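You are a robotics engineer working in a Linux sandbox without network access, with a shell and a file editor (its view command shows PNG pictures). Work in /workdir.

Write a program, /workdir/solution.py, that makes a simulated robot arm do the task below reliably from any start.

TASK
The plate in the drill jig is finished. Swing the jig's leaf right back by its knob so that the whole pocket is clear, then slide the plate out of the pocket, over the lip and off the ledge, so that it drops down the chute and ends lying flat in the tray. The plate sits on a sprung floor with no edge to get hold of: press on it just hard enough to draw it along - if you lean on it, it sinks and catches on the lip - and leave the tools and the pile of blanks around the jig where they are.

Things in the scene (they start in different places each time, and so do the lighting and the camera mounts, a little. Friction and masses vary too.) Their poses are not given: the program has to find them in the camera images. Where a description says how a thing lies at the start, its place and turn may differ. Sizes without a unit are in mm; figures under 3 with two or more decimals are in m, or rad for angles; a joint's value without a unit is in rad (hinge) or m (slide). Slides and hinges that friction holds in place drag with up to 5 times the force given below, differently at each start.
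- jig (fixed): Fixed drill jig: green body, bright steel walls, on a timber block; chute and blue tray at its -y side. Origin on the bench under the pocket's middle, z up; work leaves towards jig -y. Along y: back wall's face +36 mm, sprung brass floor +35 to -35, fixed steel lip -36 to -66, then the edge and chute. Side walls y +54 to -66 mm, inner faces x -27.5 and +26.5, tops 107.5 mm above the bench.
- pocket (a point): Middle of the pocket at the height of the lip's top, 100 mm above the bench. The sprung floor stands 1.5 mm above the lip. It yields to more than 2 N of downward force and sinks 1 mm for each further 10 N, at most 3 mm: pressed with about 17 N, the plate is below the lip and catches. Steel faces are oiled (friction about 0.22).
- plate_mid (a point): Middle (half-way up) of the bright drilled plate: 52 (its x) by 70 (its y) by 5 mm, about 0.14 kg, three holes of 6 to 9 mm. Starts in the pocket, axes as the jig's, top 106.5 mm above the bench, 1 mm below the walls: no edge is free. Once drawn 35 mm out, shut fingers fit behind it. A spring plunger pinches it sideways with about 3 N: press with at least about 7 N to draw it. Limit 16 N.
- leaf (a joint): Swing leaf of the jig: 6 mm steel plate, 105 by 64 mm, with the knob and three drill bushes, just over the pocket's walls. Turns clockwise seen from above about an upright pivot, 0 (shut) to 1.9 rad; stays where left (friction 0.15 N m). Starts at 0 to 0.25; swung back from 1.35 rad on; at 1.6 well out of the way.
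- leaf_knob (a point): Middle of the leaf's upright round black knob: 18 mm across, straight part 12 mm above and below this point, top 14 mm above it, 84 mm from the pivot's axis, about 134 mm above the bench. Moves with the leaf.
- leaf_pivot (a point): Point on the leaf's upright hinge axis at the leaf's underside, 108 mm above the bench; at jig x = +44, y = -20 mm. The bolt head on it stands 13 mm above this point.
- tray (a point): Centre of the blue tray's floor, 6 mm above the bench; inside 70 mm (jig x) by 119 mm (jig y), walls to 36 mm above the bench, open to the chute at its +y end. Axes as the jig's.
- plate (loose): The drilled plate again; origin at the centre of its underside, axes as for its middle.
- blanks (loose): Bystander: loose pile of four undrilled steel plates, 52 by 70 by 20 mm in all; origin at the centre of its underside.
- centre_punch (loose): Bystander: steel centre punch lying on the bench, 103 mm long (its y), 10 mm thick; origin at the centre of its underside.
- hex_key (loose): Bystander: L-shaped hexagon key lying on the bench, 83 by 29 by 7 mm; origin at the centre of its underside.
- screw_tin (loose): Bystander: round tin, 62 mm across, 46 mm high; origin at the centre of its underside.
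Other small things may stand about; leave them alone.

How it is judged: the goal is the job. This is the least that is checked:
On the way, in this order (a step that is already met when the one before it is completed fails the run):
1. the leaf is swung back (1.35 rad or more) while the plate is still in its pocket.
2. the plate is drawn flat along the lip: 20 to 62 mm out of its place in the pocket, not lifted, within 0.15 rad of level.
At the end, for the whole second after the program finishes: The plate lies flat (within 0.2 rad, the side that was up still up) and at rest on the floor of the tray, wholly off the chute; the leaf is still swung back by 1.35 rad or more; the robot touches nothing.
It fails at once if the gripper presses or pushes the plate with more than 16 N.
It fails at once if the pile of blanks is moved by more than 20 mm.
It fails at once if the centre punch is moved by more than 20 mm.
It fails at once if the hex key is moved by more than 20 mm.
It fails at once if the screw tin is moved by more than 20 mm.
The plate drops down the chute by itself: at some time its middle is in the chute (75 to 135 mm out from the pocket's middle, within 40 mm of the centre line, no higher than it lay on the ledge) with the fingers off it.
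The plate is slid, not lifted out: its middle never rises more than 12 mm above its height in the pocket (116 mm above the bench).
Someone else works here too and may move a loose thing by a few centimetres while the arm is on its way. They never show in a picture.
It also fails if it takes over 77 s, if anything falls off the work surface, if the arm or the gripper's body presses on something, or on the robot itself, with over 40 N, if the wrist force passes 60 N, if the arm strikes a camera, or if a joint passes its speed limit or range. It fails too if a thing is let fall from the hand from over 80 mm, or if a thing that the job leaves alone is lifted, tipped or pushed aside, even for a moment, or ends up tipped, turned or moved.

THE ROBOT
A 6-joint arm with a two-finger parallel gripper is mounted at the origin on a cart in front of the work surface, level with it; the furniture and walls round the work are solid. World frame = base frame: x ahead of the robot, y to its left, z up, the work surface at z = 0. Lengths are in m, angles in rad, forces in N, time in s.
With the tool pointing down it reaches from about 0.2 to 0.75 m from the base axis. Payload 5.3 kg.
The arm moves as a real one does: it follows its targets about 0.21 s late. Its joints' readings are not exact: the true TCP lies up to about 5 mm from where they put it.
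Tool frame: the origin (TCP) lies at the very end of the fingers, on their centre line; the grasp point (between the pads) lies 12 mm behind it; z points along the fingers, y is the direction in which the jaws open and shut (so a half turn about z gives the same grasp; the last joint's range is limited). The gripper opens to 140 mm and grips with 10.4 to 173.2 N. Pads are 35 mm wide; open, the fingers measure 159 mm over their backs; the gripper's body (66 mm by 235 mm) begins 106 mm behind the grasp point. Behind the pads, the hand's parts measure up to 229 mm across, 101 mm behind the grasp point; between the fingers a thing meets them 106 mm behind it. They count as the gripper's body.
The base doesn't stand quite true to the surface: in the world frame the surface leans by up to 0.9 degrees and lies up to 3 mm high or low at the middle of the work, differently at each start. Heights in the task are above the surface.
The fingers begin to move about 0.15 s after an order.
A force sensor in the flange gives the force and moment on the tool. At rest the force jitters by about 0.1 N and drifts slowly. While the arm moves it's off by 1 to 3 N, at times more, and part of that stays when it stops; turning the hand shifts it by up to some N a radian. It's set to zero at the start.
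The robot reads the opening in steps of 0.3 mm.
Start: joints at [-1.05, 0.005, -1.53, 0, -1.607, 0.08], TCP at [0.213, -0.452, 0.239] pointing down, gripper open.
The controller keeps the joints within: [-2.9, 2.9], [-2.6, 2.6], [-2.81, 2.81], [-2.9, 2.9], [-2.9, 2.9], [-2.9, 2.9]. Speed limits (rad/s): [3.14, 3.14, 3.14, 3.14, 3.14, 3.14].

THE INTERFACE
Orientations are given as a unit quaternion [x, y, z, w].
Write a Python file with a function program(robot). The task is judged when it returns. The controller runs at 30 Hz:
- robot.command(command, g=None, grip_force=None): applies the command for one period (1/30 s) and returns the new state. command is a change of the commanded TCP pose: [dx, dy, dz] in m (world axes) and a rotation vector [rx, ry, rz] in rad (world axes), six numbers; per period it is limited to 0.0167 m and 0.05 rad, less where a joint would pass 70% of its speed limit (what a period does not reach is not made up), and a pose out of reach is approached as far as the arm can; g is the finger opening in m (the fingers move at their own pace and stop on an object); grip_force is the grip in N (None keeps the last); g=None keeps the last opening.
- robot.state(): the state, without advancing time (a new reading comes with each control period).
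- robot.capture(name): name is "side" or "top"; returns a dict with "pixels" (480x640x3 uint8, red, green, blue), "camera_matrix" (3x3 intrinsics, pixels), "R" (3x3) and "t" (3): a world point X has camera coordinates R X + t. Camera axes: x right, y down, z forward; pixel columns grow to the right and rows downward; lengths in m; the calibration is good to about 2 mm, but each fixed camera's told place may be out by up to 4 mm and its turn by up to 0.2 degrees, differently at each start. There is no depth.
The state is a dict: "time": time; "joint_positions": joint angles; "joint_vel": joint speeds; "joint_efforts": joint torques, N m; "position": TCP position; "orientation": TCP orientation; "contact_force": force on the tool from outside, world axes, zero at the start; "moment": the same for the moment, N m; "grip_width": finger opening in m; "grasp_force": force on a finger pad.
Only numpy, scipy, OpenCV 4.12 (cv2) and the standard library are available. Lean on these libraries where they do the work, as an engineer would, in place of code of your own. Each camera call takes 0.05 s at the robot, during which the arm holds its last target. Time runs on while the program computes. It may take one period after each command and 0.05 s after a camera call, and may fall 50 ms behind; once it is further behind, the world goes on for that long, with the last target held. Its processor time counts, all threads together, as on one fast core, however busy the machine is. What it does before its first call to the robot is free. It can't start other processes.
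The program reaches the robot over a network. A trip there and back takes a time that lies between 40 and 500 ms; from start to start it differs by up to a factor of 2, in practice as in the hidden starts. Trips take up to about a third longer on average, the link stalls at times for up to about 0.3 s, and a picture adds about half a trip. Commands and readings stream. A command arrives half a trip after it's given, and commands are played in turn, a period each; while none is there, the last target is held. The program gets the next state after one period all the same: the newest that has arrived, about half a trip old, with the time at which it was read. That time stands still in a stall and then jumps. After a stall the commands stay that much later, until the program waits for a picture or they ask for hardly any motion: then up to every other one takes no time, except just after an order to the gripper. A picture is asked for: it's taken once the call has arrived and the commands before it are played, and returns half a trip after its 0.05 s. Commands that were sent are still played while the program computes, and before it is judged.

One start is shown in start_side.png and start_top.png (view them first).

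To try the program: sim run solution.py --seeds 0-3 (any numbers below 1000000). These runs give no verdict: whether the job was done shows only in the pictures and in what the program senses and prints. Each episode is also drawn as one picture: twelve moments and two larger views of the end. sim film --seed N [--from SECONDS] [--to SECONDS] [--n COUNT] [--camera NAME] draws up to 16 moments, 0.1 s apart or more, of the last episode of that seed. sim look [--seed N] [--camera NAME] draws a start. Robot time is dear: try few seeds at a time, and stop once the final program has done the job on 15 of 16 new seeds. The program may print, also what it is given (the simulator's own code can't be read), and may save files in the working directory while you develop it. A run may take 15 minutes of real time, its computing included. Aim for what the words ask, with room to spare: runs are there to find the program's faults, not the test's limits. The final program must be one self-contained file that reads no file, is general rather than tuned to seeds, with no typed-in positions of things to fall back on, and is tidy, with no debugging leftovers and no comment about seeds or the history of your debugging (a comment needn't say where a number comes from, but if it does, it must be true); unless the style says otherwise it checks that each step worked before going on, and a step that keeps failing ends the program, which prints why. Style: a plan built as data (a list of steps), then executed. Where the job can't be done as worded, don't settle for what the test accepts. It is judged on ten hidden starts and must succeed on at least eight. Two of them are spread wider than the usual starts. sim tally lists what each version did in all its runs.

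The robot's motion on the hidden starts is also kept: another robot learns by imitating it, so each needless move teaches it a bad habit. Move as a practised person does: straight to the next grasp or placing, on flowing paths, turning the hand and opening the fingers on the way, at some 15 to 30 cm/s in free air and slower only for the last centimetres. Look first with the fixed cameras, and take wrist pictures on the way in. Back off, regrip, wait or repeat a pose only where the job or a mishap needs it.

View /workdir/start_side.png

View /workdir/start_top.png

```bash
cd /workdir; ls -la; sim --help; sim run --help; sim look --help; sim film --help; python3 -V; nproc
```

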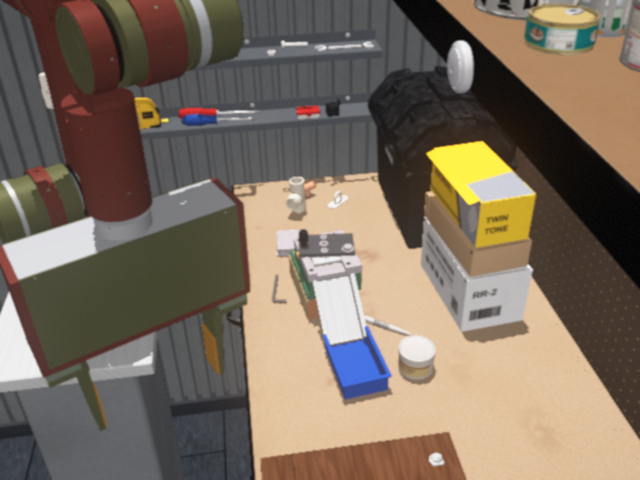

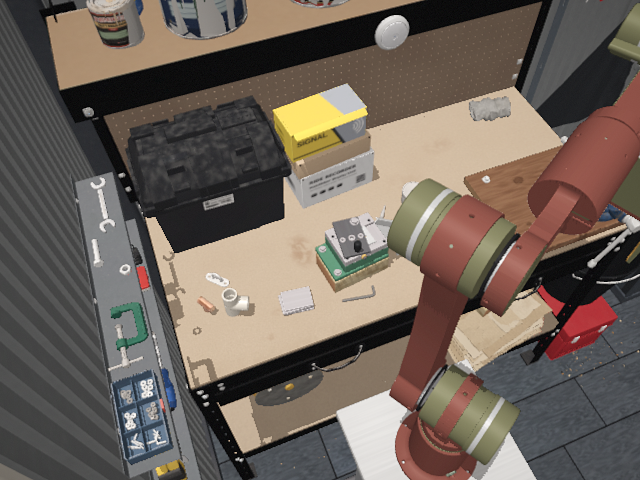

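```text
total 884
drwxr-xr-x  3 agent agent   4096 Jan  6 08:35 .
drwxr-xr-x 23 root  root    4096 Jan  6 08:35 ..
drwxr-xr-x  2 agent agent   4096 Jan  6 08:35 pics
-rw-r--r--  1 agent agent 414411 Jan  1  1970 start_side.png
-rw-r--r--  1 agent agent 471533 Jan  1  1970 start_top.png
usage: sim [-h] {run,look,film,tally} ...

positional arguments:
  {run,look,film,tally}

options:
  -h, --help            show this help message and exit
usage: sim run [-h] [--seeds SEEDS] [--film] program

positional arguments:
  program

options:
  -h, --help     show this help message and exit
  --seeds SEEDS
  --film
usage: sim look [-h] [--seed SEED] [--camera CAMERA]

options:
  -h, --help       show this help message and exit
  --seed SEED
  --camera CAMERA
usage: sim film [-h] [--seed SEED] [--from START] [--to STOP] [--n N]
                [--camera CAMERA]

options:
  -h, --help       show this help message and exit
  --seed SEED
  --from START
  --to STOP
  --n N
  --camera CAMERA
Python 3.13.15
4
```

```bash
cd /workdir; for s in 0 1 2; do sim look --seed $s; done; ls pics; sim tally; python3 -c "import matplotlib, PIL; print('ok')"; pip list 2>/dev/null
```

```text
picture: /workdir/pics/look_1.png
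picture: /workdir/pics/look_2.png
picture: /workdir/pics/look_3.png
look_1.png
look_2.png
look_3.png
no runs yet
Traceback (most recent call last):
  File "<string>", line 1, in <module>
    import matplotlib, PIL; print('ok')
    ^^^^^^^^^^^^^^^^^^^^^^
ModuleNotFoundError: No module named 'matplotlib'
```

View /workdir/pics/look_1.png

View /workdir/pics/look_2.png

View /workdir/pics/look_3.png

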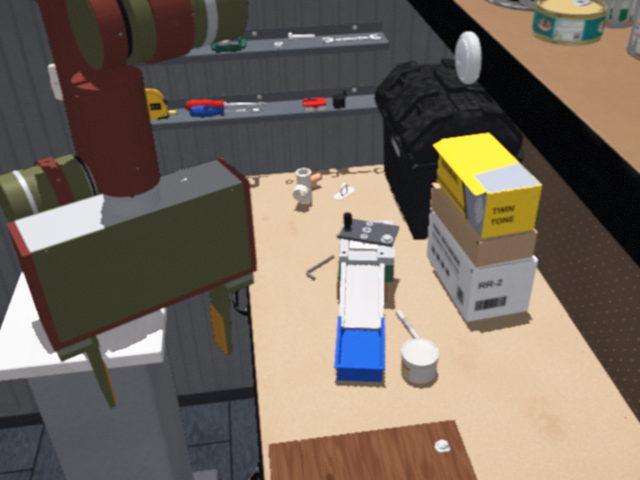

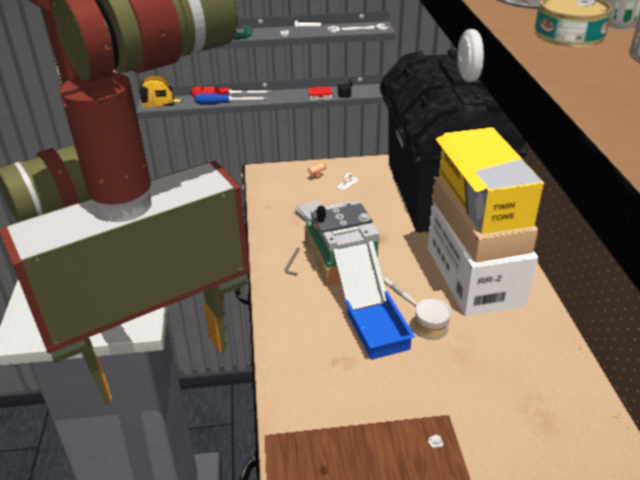

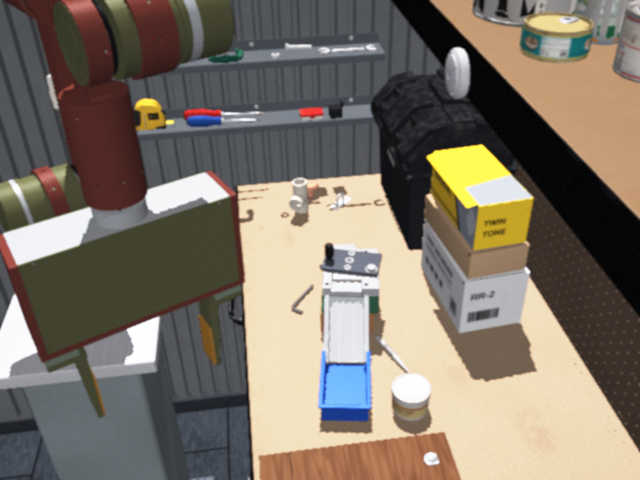

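```bash
cd /workdir; mkdir -p data dev; cat > dev/grab.py <<'E'
import numpy as np, pickle, os, time
def program(robot):
    s=robot.state(); print(s)
    d={}
    for n in ("side","top"):
        d[n]=robot.capture(n); print(robot.state()['time'])
    d['state']=s
    k=len([f for f in os.listdir('data') if f.startswith('g')])
    name='data/g_%d.pkl'%int(abs(d['side']['t'][0])*1e6)
    pickle.dump(d,open(name,'wb')); print(name)
    for n in ("side","top"):
        c=d[n]; print(n,c['camera_matrix'].tolist(),-c['R'].T@c['t'],c['R'][2])
E
time sim run dev/grab.py --seeds 0-7; ls data pics
```

```text
seed 0: ran (1.6 s)
  peaks (forces smoothed over 0.04 s; joint_speed as a share of its limit): {'wrist_N': 0.04, 'joint_speed': 0.0}
  printed:
    {'time': 0.0, 'joint_positions': array([-1.04980546e+00,  5.59390306e-03, -1.53023112e+00,  1.68988361e-04,
           -1.60669798e+00,  8.01786921e-02]), 'joint_vel': array([ 0.00172709, -0.00115626, -0.00420959, -0.00149982, -0.00301346,
           -0.00032811]), 'joint_efforts': array([-1.10591861e-01, -3.21136217e+01,  2.83467606e+01, -1.67509430e+00,
           -2.81140628e-02,  1.22037601e-02]), 'position': array([ 0.2132798 , -0.45194452,  0.23803862]), 'orientation': array([ 8.44594350e-01, -5.35406537e-01, -3.72214448e-04, -2.91501203e-04]), 'contact_force': array([0., 0., 0.]), 'moment': array([-3.25480348e-05, -4.57961248e-04,  2.77025522e-04]), 'grasp_force': 0.0, 'grip_width': 0.14039200000000002}
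    0.1167
    0.2667
    data/g_465593.pkl
    side [[668.0941442044443, 0.0, 326.9950726624304], [0.0, 668.0941442044443, 227.58749348357318], [0.0, 0.0, 1.0]] [ 0.3314513  -1.0559244   0.83782257] [ 0.11037802  0.82230195 -0.55824384]
    top [[562.6793750648013, 0.0, 327.2657925994315], [0.0, 562.6793750648013, 243.76241305382806], [0.0, 0.0, 1.0]] [-0.20124857  0.33419476  1.18490657] [ 0.52782478 -0.2212187  -0.82003859]
seed 1: ran (1.67 s)
  peaks (forces smoothed over 0.04 s; joint_speed as a share of its limit): {'wrist_N': 0.08, 'joint_speed': 0.0}
  printed:
    {'time': 0.0, 'joint_positions': array([-1.04980410e+00,  5.60348439e-03, -1.53023952e+00,  1.48864941e-04,
           -1.60669463e+00,  8.02048532e-02]), 'joint_vel': array([-0.00038199,  0.00088562, -0.00441263, -0.00017609,  0.00484554,
            0.00339267]), 'joint_efforts': array([ 3.41861259e-01, -2.82344078e+01,  3.43270881e+01, -2.08120725e+00,
           -7.09686281e-03,  2.83725205e-02]), 'position': array([ 0.21327184, -0.45194662,  0.23803079]), 'orientation': array([ 8.44587518e-01, -5.35417309e-01, -3.83376012e-04, -2.86008092e-04]), 'contact_force': array([0., 0., 0.]), 'moment': array([0.00530803, 0.00353848, 0.00200012]), 'grasp_force': 0.0, 'grip_width': 0.14039200000000002}
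    0.1417
    0.325
    data/g_469956.pkl
    side [[668.0941442044443, 0.0, 326.9950726624304], [0.0, 668.0941442044443, 227.58749348357318], [0.0, 0.0, 1.0]] [ 0.35955183 -1.04297809  0.8694581 ] [ 0.08931888  0.80052953 -0.59259987]
    top [[562.6793750648013, 0.0, 327.2657925994315], [0.0, 562.6793750648013, 243.76241305382806], [0.0, 0.0, 1.0]] [-0.18464344  0.3335996   1.18458635] [ 0.49816754 -0.23669103 -0.83415014]
seed 2: ran (1.57 s)
  peaks (forces smoothed over 0.04 s; joint_speed as a share of its limit): {'wrist_N': 0.05, 'joint_speed': 0.0}
  printed:
    {'time': 0.0, 'joint_positions': array([-1.04978049e+00,  5.60324163e-03, -1.53023821e+00,  1.70157279e-04,
           -1.60670614e+00,  8.02128285e-02]), 'joint_vel': array([-0.00107076, -0.00159733,  0.00181855,  0.00123552,  0.00256938,
           -0.00280628]), 'joint_efforts': array([-2.14824543e-01, -3.21650461e+01,  2.83466212e+01, -1.69918313e+00,
           -2.31119547e-02, -2.18954744e-02]), 'position': array([ 0.21328826, -0.45193327,  0.23803039]), 'orientation': array([ 8.44591902e-01, -5.35410388e-01, -3.82829265e-04, -2.97736731e-04]), 'contact_force': array([0., 0., 0.]), 'moment': array([-8.14843024e-05,  7.71140976e-04,  5.81512361e-04]), 'grasp_force': 0.0, 'grip_width': 0.14039200000000002}
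    0.1083
    0.2417
    data/g_480183.pkl
    side [[668.0941442044443, 0.0, 326.9950726624304], [0.0, 668.0941442044443, 227.58749348357318], [0.0, 0.0, 1.0]] [ 0.35102686 -1.05888161  0.84959931] [ 0.10611927  0.82794457 -0.55067821]
    top [[562.6793750648013, 0.0, 327.2657925994315], [0.0, 562.6793750648013, 243.76241305382806], [0.0, 0.0, 1.0]] [-0.217963    0.31353777  1.20378454] [ 0.5211476  -0.2121369  -0.82668199]
seed 3: ran (1.66 s)
  peaks (forces smoothed over 0.04 s; joint_speed as a share of its limit): {'wrist_N': 0.05, 'joint_speed': 0.0}
  printed:
    {'time': 0.0, 'joint_positions': array([-1.04978692e+00,  5.60517637e-03, -1.53024871e+00,  1.74393012e-04,
           -1.60667617e+00,  8.01997817e-02]), 'joint_vel': array([-0.00155743,  0.00216667,  0.00020706,  0.00190047, -0.00040837,
           -0.00183731]), 'joint_efforts': array([-4.18136709e-01, -3.27039817e+01,  2.82784716e+01, -1.71615455e+00,
           -8.44613164e-02, -4.42246675e-03]), 'position': array([ 0.21329116, -0.45194112,  0.23802398]), 'orientation': array([ 8.44593716e-01, -5.35407534e-01, -3.74084594e-04, -2.95528263e-04]), 'contact_force': array([0., 0., 0.]), 'moment': array([-0.00417872,  0.0006545 ,  0.00318554]), 'grasp_force': 0.0, 'grip_width': 0.14039200000000002}
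    0.1417
    0.3167
    data/g_481989.pkl
    side [[668.0941442044443, 0.0, 326.9950726624304], [0.0, 668.0941442044443, 227.58749348357318], [0.0, 0.0, 1.0]] [ 0.31819018 -1.0570108   0.84876486] [ 0.12622833  0.81452806 -0.56622473]
    top [[562.6793750648013, 0.0, 327.2657925994315], [0.0, 562.6793750648013, 243.76241305382806], [0.0, 0.0, 1.0]] [-0.21706416  0.32036055  1.18714302] [ 0.5268687  -0.21809081 -0.82148997]
seed 4: ran (1.67 s)
  peaks (forces smoothed over 0.04 s; joint_speed as a share of its limit): {'wrist_N': 0.03, 'joint_speed': 0.0}
  printed:
    {'time': 0.0, 'joint_positions': array([-1.04980073e+00,  5.60498208e-03, -1.53024150e+00,  1.66114021e-04,
           -1.60669036e+00,  8.01989814e-02]), 'joint_vel': array([-0.00042964,  0.00097271, -0.0010086 , -0.00171498, -0.00221244,
            0.00059224]), 'joint_efforts': array([ 2.78883882e-01, -2.84183201e+01,  2.83106725e+01, -2.09431939e+00,
           -8.76194352e-02, -1.64955428e-02]), 'position': array([ 0.21328029, -0.45194311,  0.23802811]), 'orientation': array([ 8.44590155e-01, -5.35413149e-01, -3.79007568e-04, -2.93449475e-04]), 'contact_force': array([0., 0., 0.]), 'moment': array([ 0.00074127, -0.00138643,  0.00648779]), 'grasp_force': 0.0, 'grip_width': 0.14039200000000002}
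    0.15
    0.325
    data/g_487139.pkl
    side [[668.0941442044443, 0.0, 326.9950726624304], [0.0, 668.0941442044443, 227.58749348357318], [0.0, 0.0, 1.0]] [ 0.34555775 -1.03942596  0.8746725 ] [ 0.1122721   0.80778267 -0.57869001]
    top [[562.6793750648013, 0.0, 327.2657925994315], [0.0, 562.6793750648013, 243.76241305382806], [0.0, 0.0, 1.0]] [-0.18714641  0.33424421  1.18217995] [ 0.52001028 -0.23670933 -0.8207058 ]
seed 5: ran (1.69 s)
  peaks (forces smoothed over 0.04 s; joint_speed as a share of its limit): {'wrist_N': 0.06, 'joint_speed': 0.0}
  printed:
    {'time': 0.0, 'joint_positions': array([-1.04978976e+00,  5.59181994e-03, -1.53023832e+00,  1.53259935e-04,
           -1.60669374e+00,  8.01866217e-02]), 'joint_vel': array([ 0.0009176 ,  0.00410039, -0.00178251, -0.00366695,  0.00071071,
           -0.00038421]), 'joint_efforts': array([-1.95193318e-01, -3.20863505e+01,  3.43011818e+01, -2.21343778e+00,
           -3.42189421e-02,  1.41077223e-02]), 'position': array([ 0.21328048, -0.45194353,  0.23803695]), 'orientation': array([ 8.44596283e-01, -5.35403490e-01, -3.76271552e-04, -2.84749128e-04]), 'contact_force': array([0., 0., 0.]), 'moment': array([-0.00624379, -0.00219601, -0.00053268]), 'grasp_force': 0.0, 'grip_width': 0.14039200000000002}
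    0.15
    0.3417
    data/g_464476.pkl
    side [[668.0941442044443, 0.0, 326.9950726624304], [0.0, 668.0941442044443, 227.58749348357318], [0.0, 0.0, 1.0]] [ 0.3610486  -1.06457252  0.83698977] [ 0.08505761  0.8302364  -0.55088359]
    top [[562.6793750648013, 0.0, 327.2657925994315], [0.0, 562.6793750648013, 243.76241305382806], [0.0, 0.0, 1.0]] [-0.22339653  0.3161438   1.2065921 ] [ 0.53041193 -0.21719092 -0.81944572]
seed 6: ran (1.69 s)
  peaks (forces smoothed over 0.04 s; joint_speed as a share of its limit): {'wrist_N': 0.05, 'joint_speed': 0.0}
  printed:
    {'time': 0.0, 'joint_positions': array([-1.04981280e+00,  5.59120180e-03, -1.53023886e+00,  1.54654831e-04,
           -1.60670952e+00,  8.02109399e-02]), 'joint_vel': array([-0.00177471,  0.00342725,  0.00021609, -0.00201638, -0.00123576,
            0.00117893]), 'joint_efforts': array([ 2.18900892e-01, -3.21952828e+01,  3.43196745e+01, -1.55621743e+00,
            5.16614049e-03,  1.36749416e-02]), 'position': array([ 0.21326711, -0.45194209,  0.23803692]), 'orientation': array([ 8.44583616e-01, -5.35423464e-01, -3.82892712e-04, -2.89024108e-04]), 'contact_force': array([0., 0., 0.]), 'moment': array([ 0.00077227, -0.00417844,  0.00288119]), 'grasp_force': 0.0, 'grip_width': 0.14039200000000002}
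    0.15
    0.3417
    data/g_473333.pkl
    side [[668.0941442044443, 0.0, 326.9950726624304], [0.0, 668.0941442044443, 227.58749348357318], [0.0, 0.0, 1.0]] [ 0.34418374 -1.05809305  0.86789968] [ 0.10343986  0.81622732 -0.56839524]
    top [[562.6793750648013, 0.0, 327.2657925994315], [0.0, 562.6793750648013, 243.76241305382806], [0.0, 0.0, 1.0]] [-0.20214903  0.3092987   1.21347378] [ 0.50549394 -0.21216731 -0.83633779]
seed 7: ran (1.57 s)
  peaks (forces smoothed over 0.04 s; joint_speed as a share of its limit): {'wrist_N': 0.03, 'joint_speed': 0.0}
  printed:
    {'time': 0.0, 'joint_positions': array([-1.04979843e+00,  5.60389458e-03, -1.53024090e+00,  1.53410737e-04,
           -1.60669290e+00,  8.01897379e-02]), 'joint_vel': array([-1.69027512e-03,  2.54318495e-04,  5.84075595e-04,  6.80522603e-05,
            2.35407711e-03, -2.62044915e-03]), 'joint_efforts': array([ -0.35362836, -32.18509876,  34.28971487,  -2.22313695,
            -0.04719475,  -0.04217982]), 'position': array([ 0.21327618, -0.45194459,  0.23802965]), 'orientation': array([ 8.44593126e-01, -5.35408463e-01, -3.82344360e-04, -2.88034527e-04]), 'contact_force': array([0., 0., 0.]), 'moment': array([ 0.00492398, -0.00171629, -0.00454633]), 'grasp_force': 0.0, 'grip_width': 0.14039200000000002}
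    0.1167
    0.25
    data/g_471963.pkl
    side [[668.0941442044443, 0.0, 326.9950726624304], [0.0, 668.0941442044443, 227.58749348357318], [0.0, 0.0, 1.0]] [ 0.32767973 -1.07914322  0.82406926] [ 0.11186339  0.83358199 -0.54095069]
    top [[562.6793750648013, 0.0, 327.2657925994315], [0.0, 562.6793750648013, 243.76241305382806], [0.0, 0.0, 1.0]] [-0.20572903  0.32832431  1.17308882] [ 0.52137456 -0.24581844 -0.81715474]
8 run
data:
g_464476.pkl
g_465593.pkl
g_469956.pkl
g_471963.pkl
g_473333.pkl
g_480183.pkl
g_481989.pkl
g_487139.pkl

pics:
look_1.png
look_2.png
look_3.png

real	0m11.425s
user	0m0.031s
sys	0m0.000s
```

```bash
cd /workdir; i=0; for n in 465593 469956 480183 481989 487139 464476 473333 471963; do mv data/g_$n.pkl data/s$i.pkl; i=$((i+1)); done
cat > dev/mont.py <<'E'
import numpy as np,pickle,cv2
for cam,(x0,y0,w,h) in dict(side=(270,185,170,240),top=(290,170,150,140)).items():
    T=[]
    for i in range(8):
        d=pickle.load(open(f'data/s{i}.pkl','rb'))
        T.append(cv2.resize(d[cam]['pixels'][y0:y0+h,x0:x0+w,::-1],None,fx=3,fy=3,interpolation=cv2.INTER_CUBIC))
    cv2.imwrite(f'pics/m_{cam}.png',np.vstack([np.hstack(T[:4]),np.hstack(T[4:])]))
E
python3 dev/mont.py
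```

View /workdir/pics/m_side.png

View /workdir/pics/m_top.png

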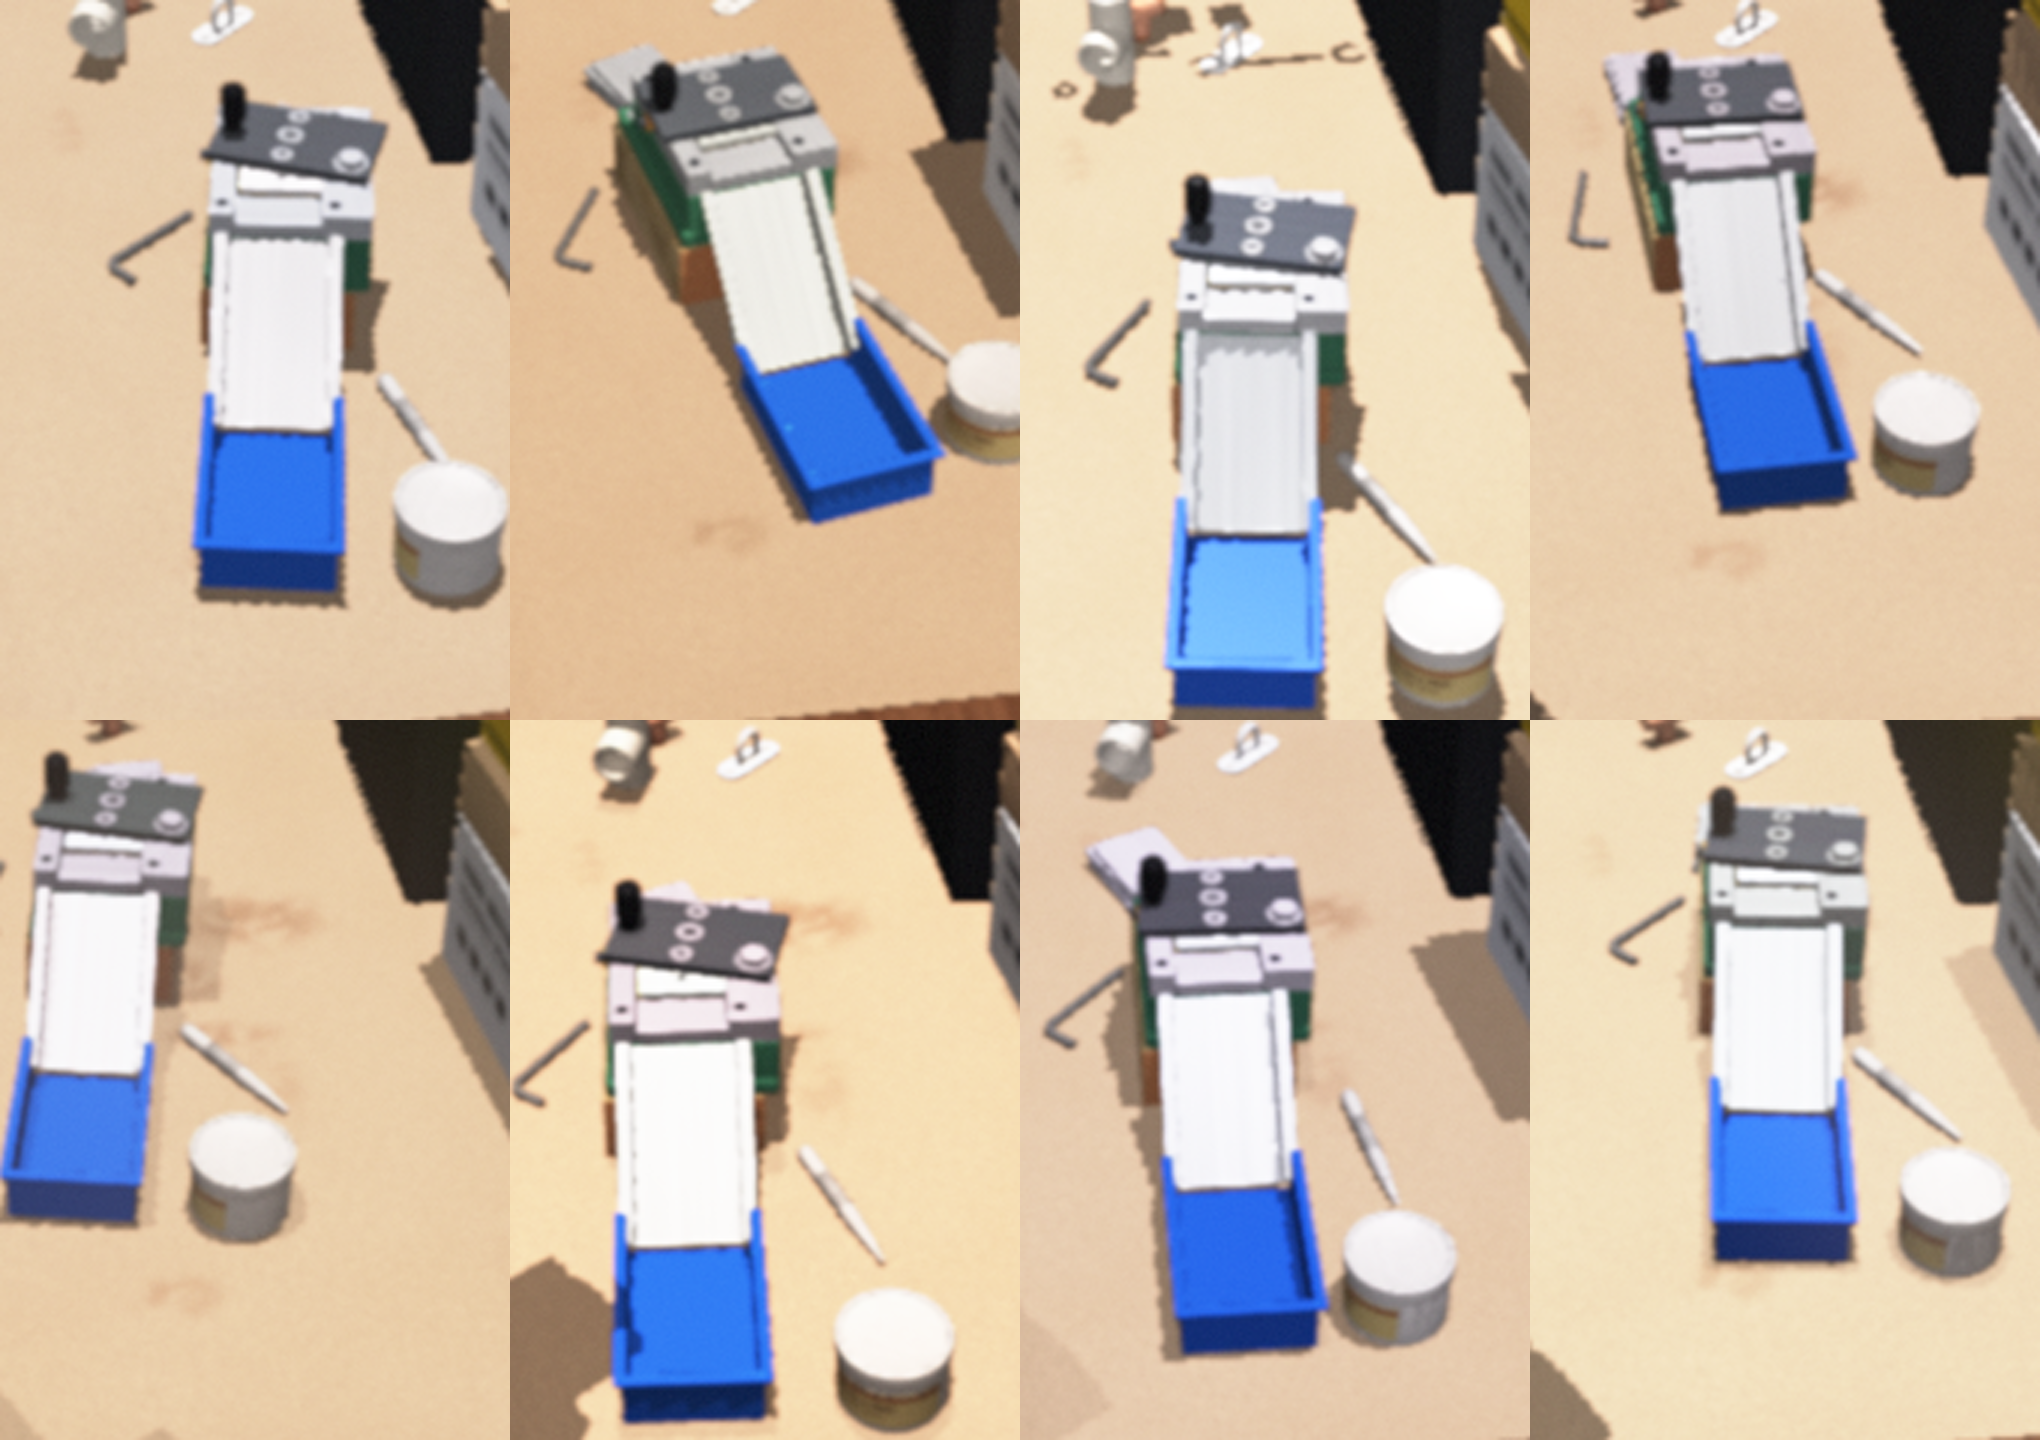

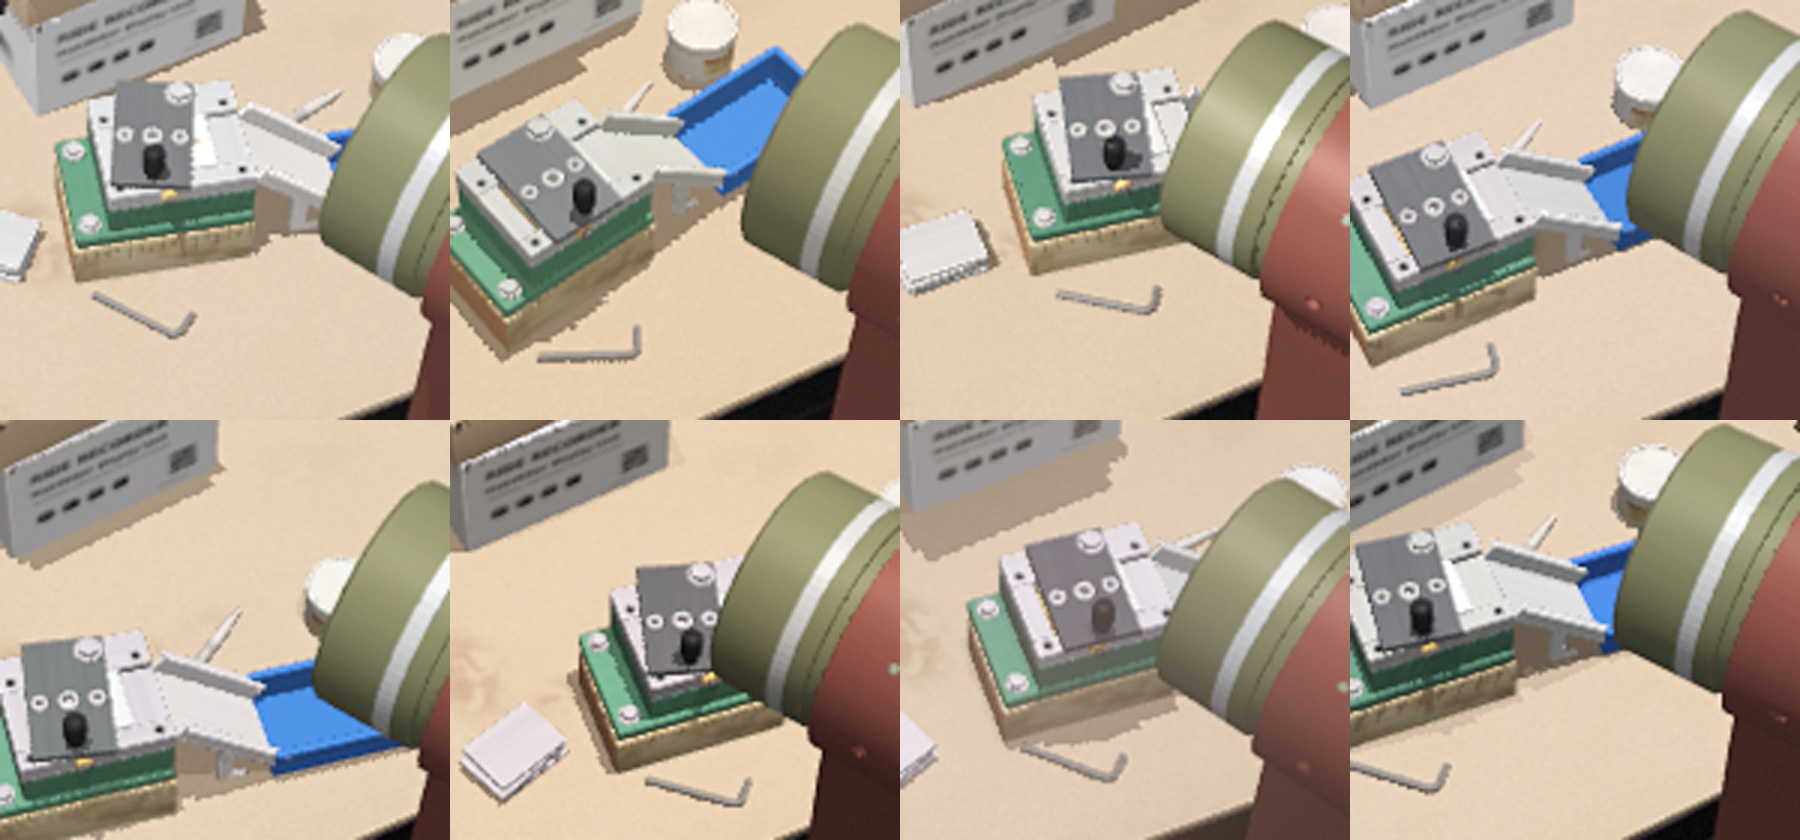

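```bash
cd /workdir; cat > dev/u.py <<'E'
import numpy as np,pickle,cv2
def load(i): return pickle.load(open(f'/workdir/data/s{i}.pkl','rb'))
def proj(c,X):
    x=(np.atleast_2d(X)@c['R'].T+c['t'])@c['camera_matrix'].T; return x[:,:2]/x[:,2:]
def ray(c,uv):
    d=c['R'].T@np.linalg.solve(c['camera_matrix'],[uv[0],uv[1],1]); return -c['R'].T@c['t'],d/np.linalg.norm(d)
def onz(c,uv,z):
    o,d=ray(c,uv); return o+d*(z-o[2])/d[2]
def tri(d,a,b):
    A=np.zeros((3,3));B=np.zeros(3)
    for c,uv in((d['side'],a),(d['top'],b)):
        o,r=ray(c,uv);P=np.eye(3)-np.outer(r,r);A+=P;B+=P@o
    return np.linalg.solve(A,B)
E
cat > dev/a.py <<'E'
from u import *
S=lambda i,x,y:(270+((x-(i%4)*510)+.5)/3-.5,185+((y-(i//4)*720)+.5)/3-.5)
T=lambda i,x,y:(290+((x-(i%4)*450)+.5)/3-.5,170+((y-(i//4)*420)+.5)/3-.5)
bs=[(351,158),(792,94),(1323,247),(1783,98),(171,820),(754,956),(1284,910),(1844,850)]
bt=[(179,92),(540,127),(1123,82),(1435,154),(88,648),(701,573),(1090,540),(1421,542)]
ks=[(233,103),(663,85),(1197,197),(1658,73),(56,775),(628,902),(1153,877),(1722,808)]
kt=[(154,160),(584,196),(1114,152),(1456,229),(75,729),(691,646),(1102,615),(1422,615)]
for i in range(8):
    d=load(i);b=tri(d,S(i,*bs[i]),T(i,*bt[i]));k=tri(d,S(i,*ks[i]),T(i,*kt[i]))
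    print(i,b.round(4),k.round(4),np.linalg.norm((k-b)[:2]).round(4),np.arctan2(*(k-b)[1::-1]).round(2))
d=load(0)
cv2.imwrite('pics/a.png',np.hstack([cv2.resize(d[c]['pixels'][y:y+260,x:x+260,::-1],None,fx=3.5,fy=3.5,interpolation=cv2.INTER_CUBIC) for c,x,y in(('side',330,40),('top',120,50))]))
d=load(4)
cv2.imwrite('pics/b.png',np.hstack([cv2.resize(d[c]['pixels'][y:y+160,x:x+w,::-1],None,fx=6,fy=6,interpolation=cv2.INTER_CUBIC) for c,x,y,w in(('side',255,190,100),('top',255,190,190))]))
E
python3 dev/a.py
```

View /workdir/pics/a.png

View /workdir/pics/b.png

```text
0 [ 0.5793 -0.0524  0.1219] [ 0.5135 -0.0009  0.1374] 0.0835 2.48
1 [0.5477 0.0059 0.1116] [0.4638 0.0086 0.1263] 0.0839 3.11
2 [ 0.5523 -0.1038  0.1205] [ 0.4817 -0.0603  0.135 ] 0.0829 2.59
3 [0.5399 0.0295 0.1155] [0.4583 0.0464 0.1282] 0.0833 2.94
4 [0.4935 0.047  0.1182] [0.4217 0.0896 0.1324] 0.0834 2.61
5 [ 0.5003 -0.1023  0.1159] [ 0.429  -0.0573  0.1318] 0.0843 2.58
6 [ 0.5278 -0.0619  0.1216] [ 0.448  -0.0371  0.1373] 0.0835 2.84
7 [ 0.5662 -0.0039  0.1213] [0.491  0.0317 0.1357] 0.0832 2.7
```

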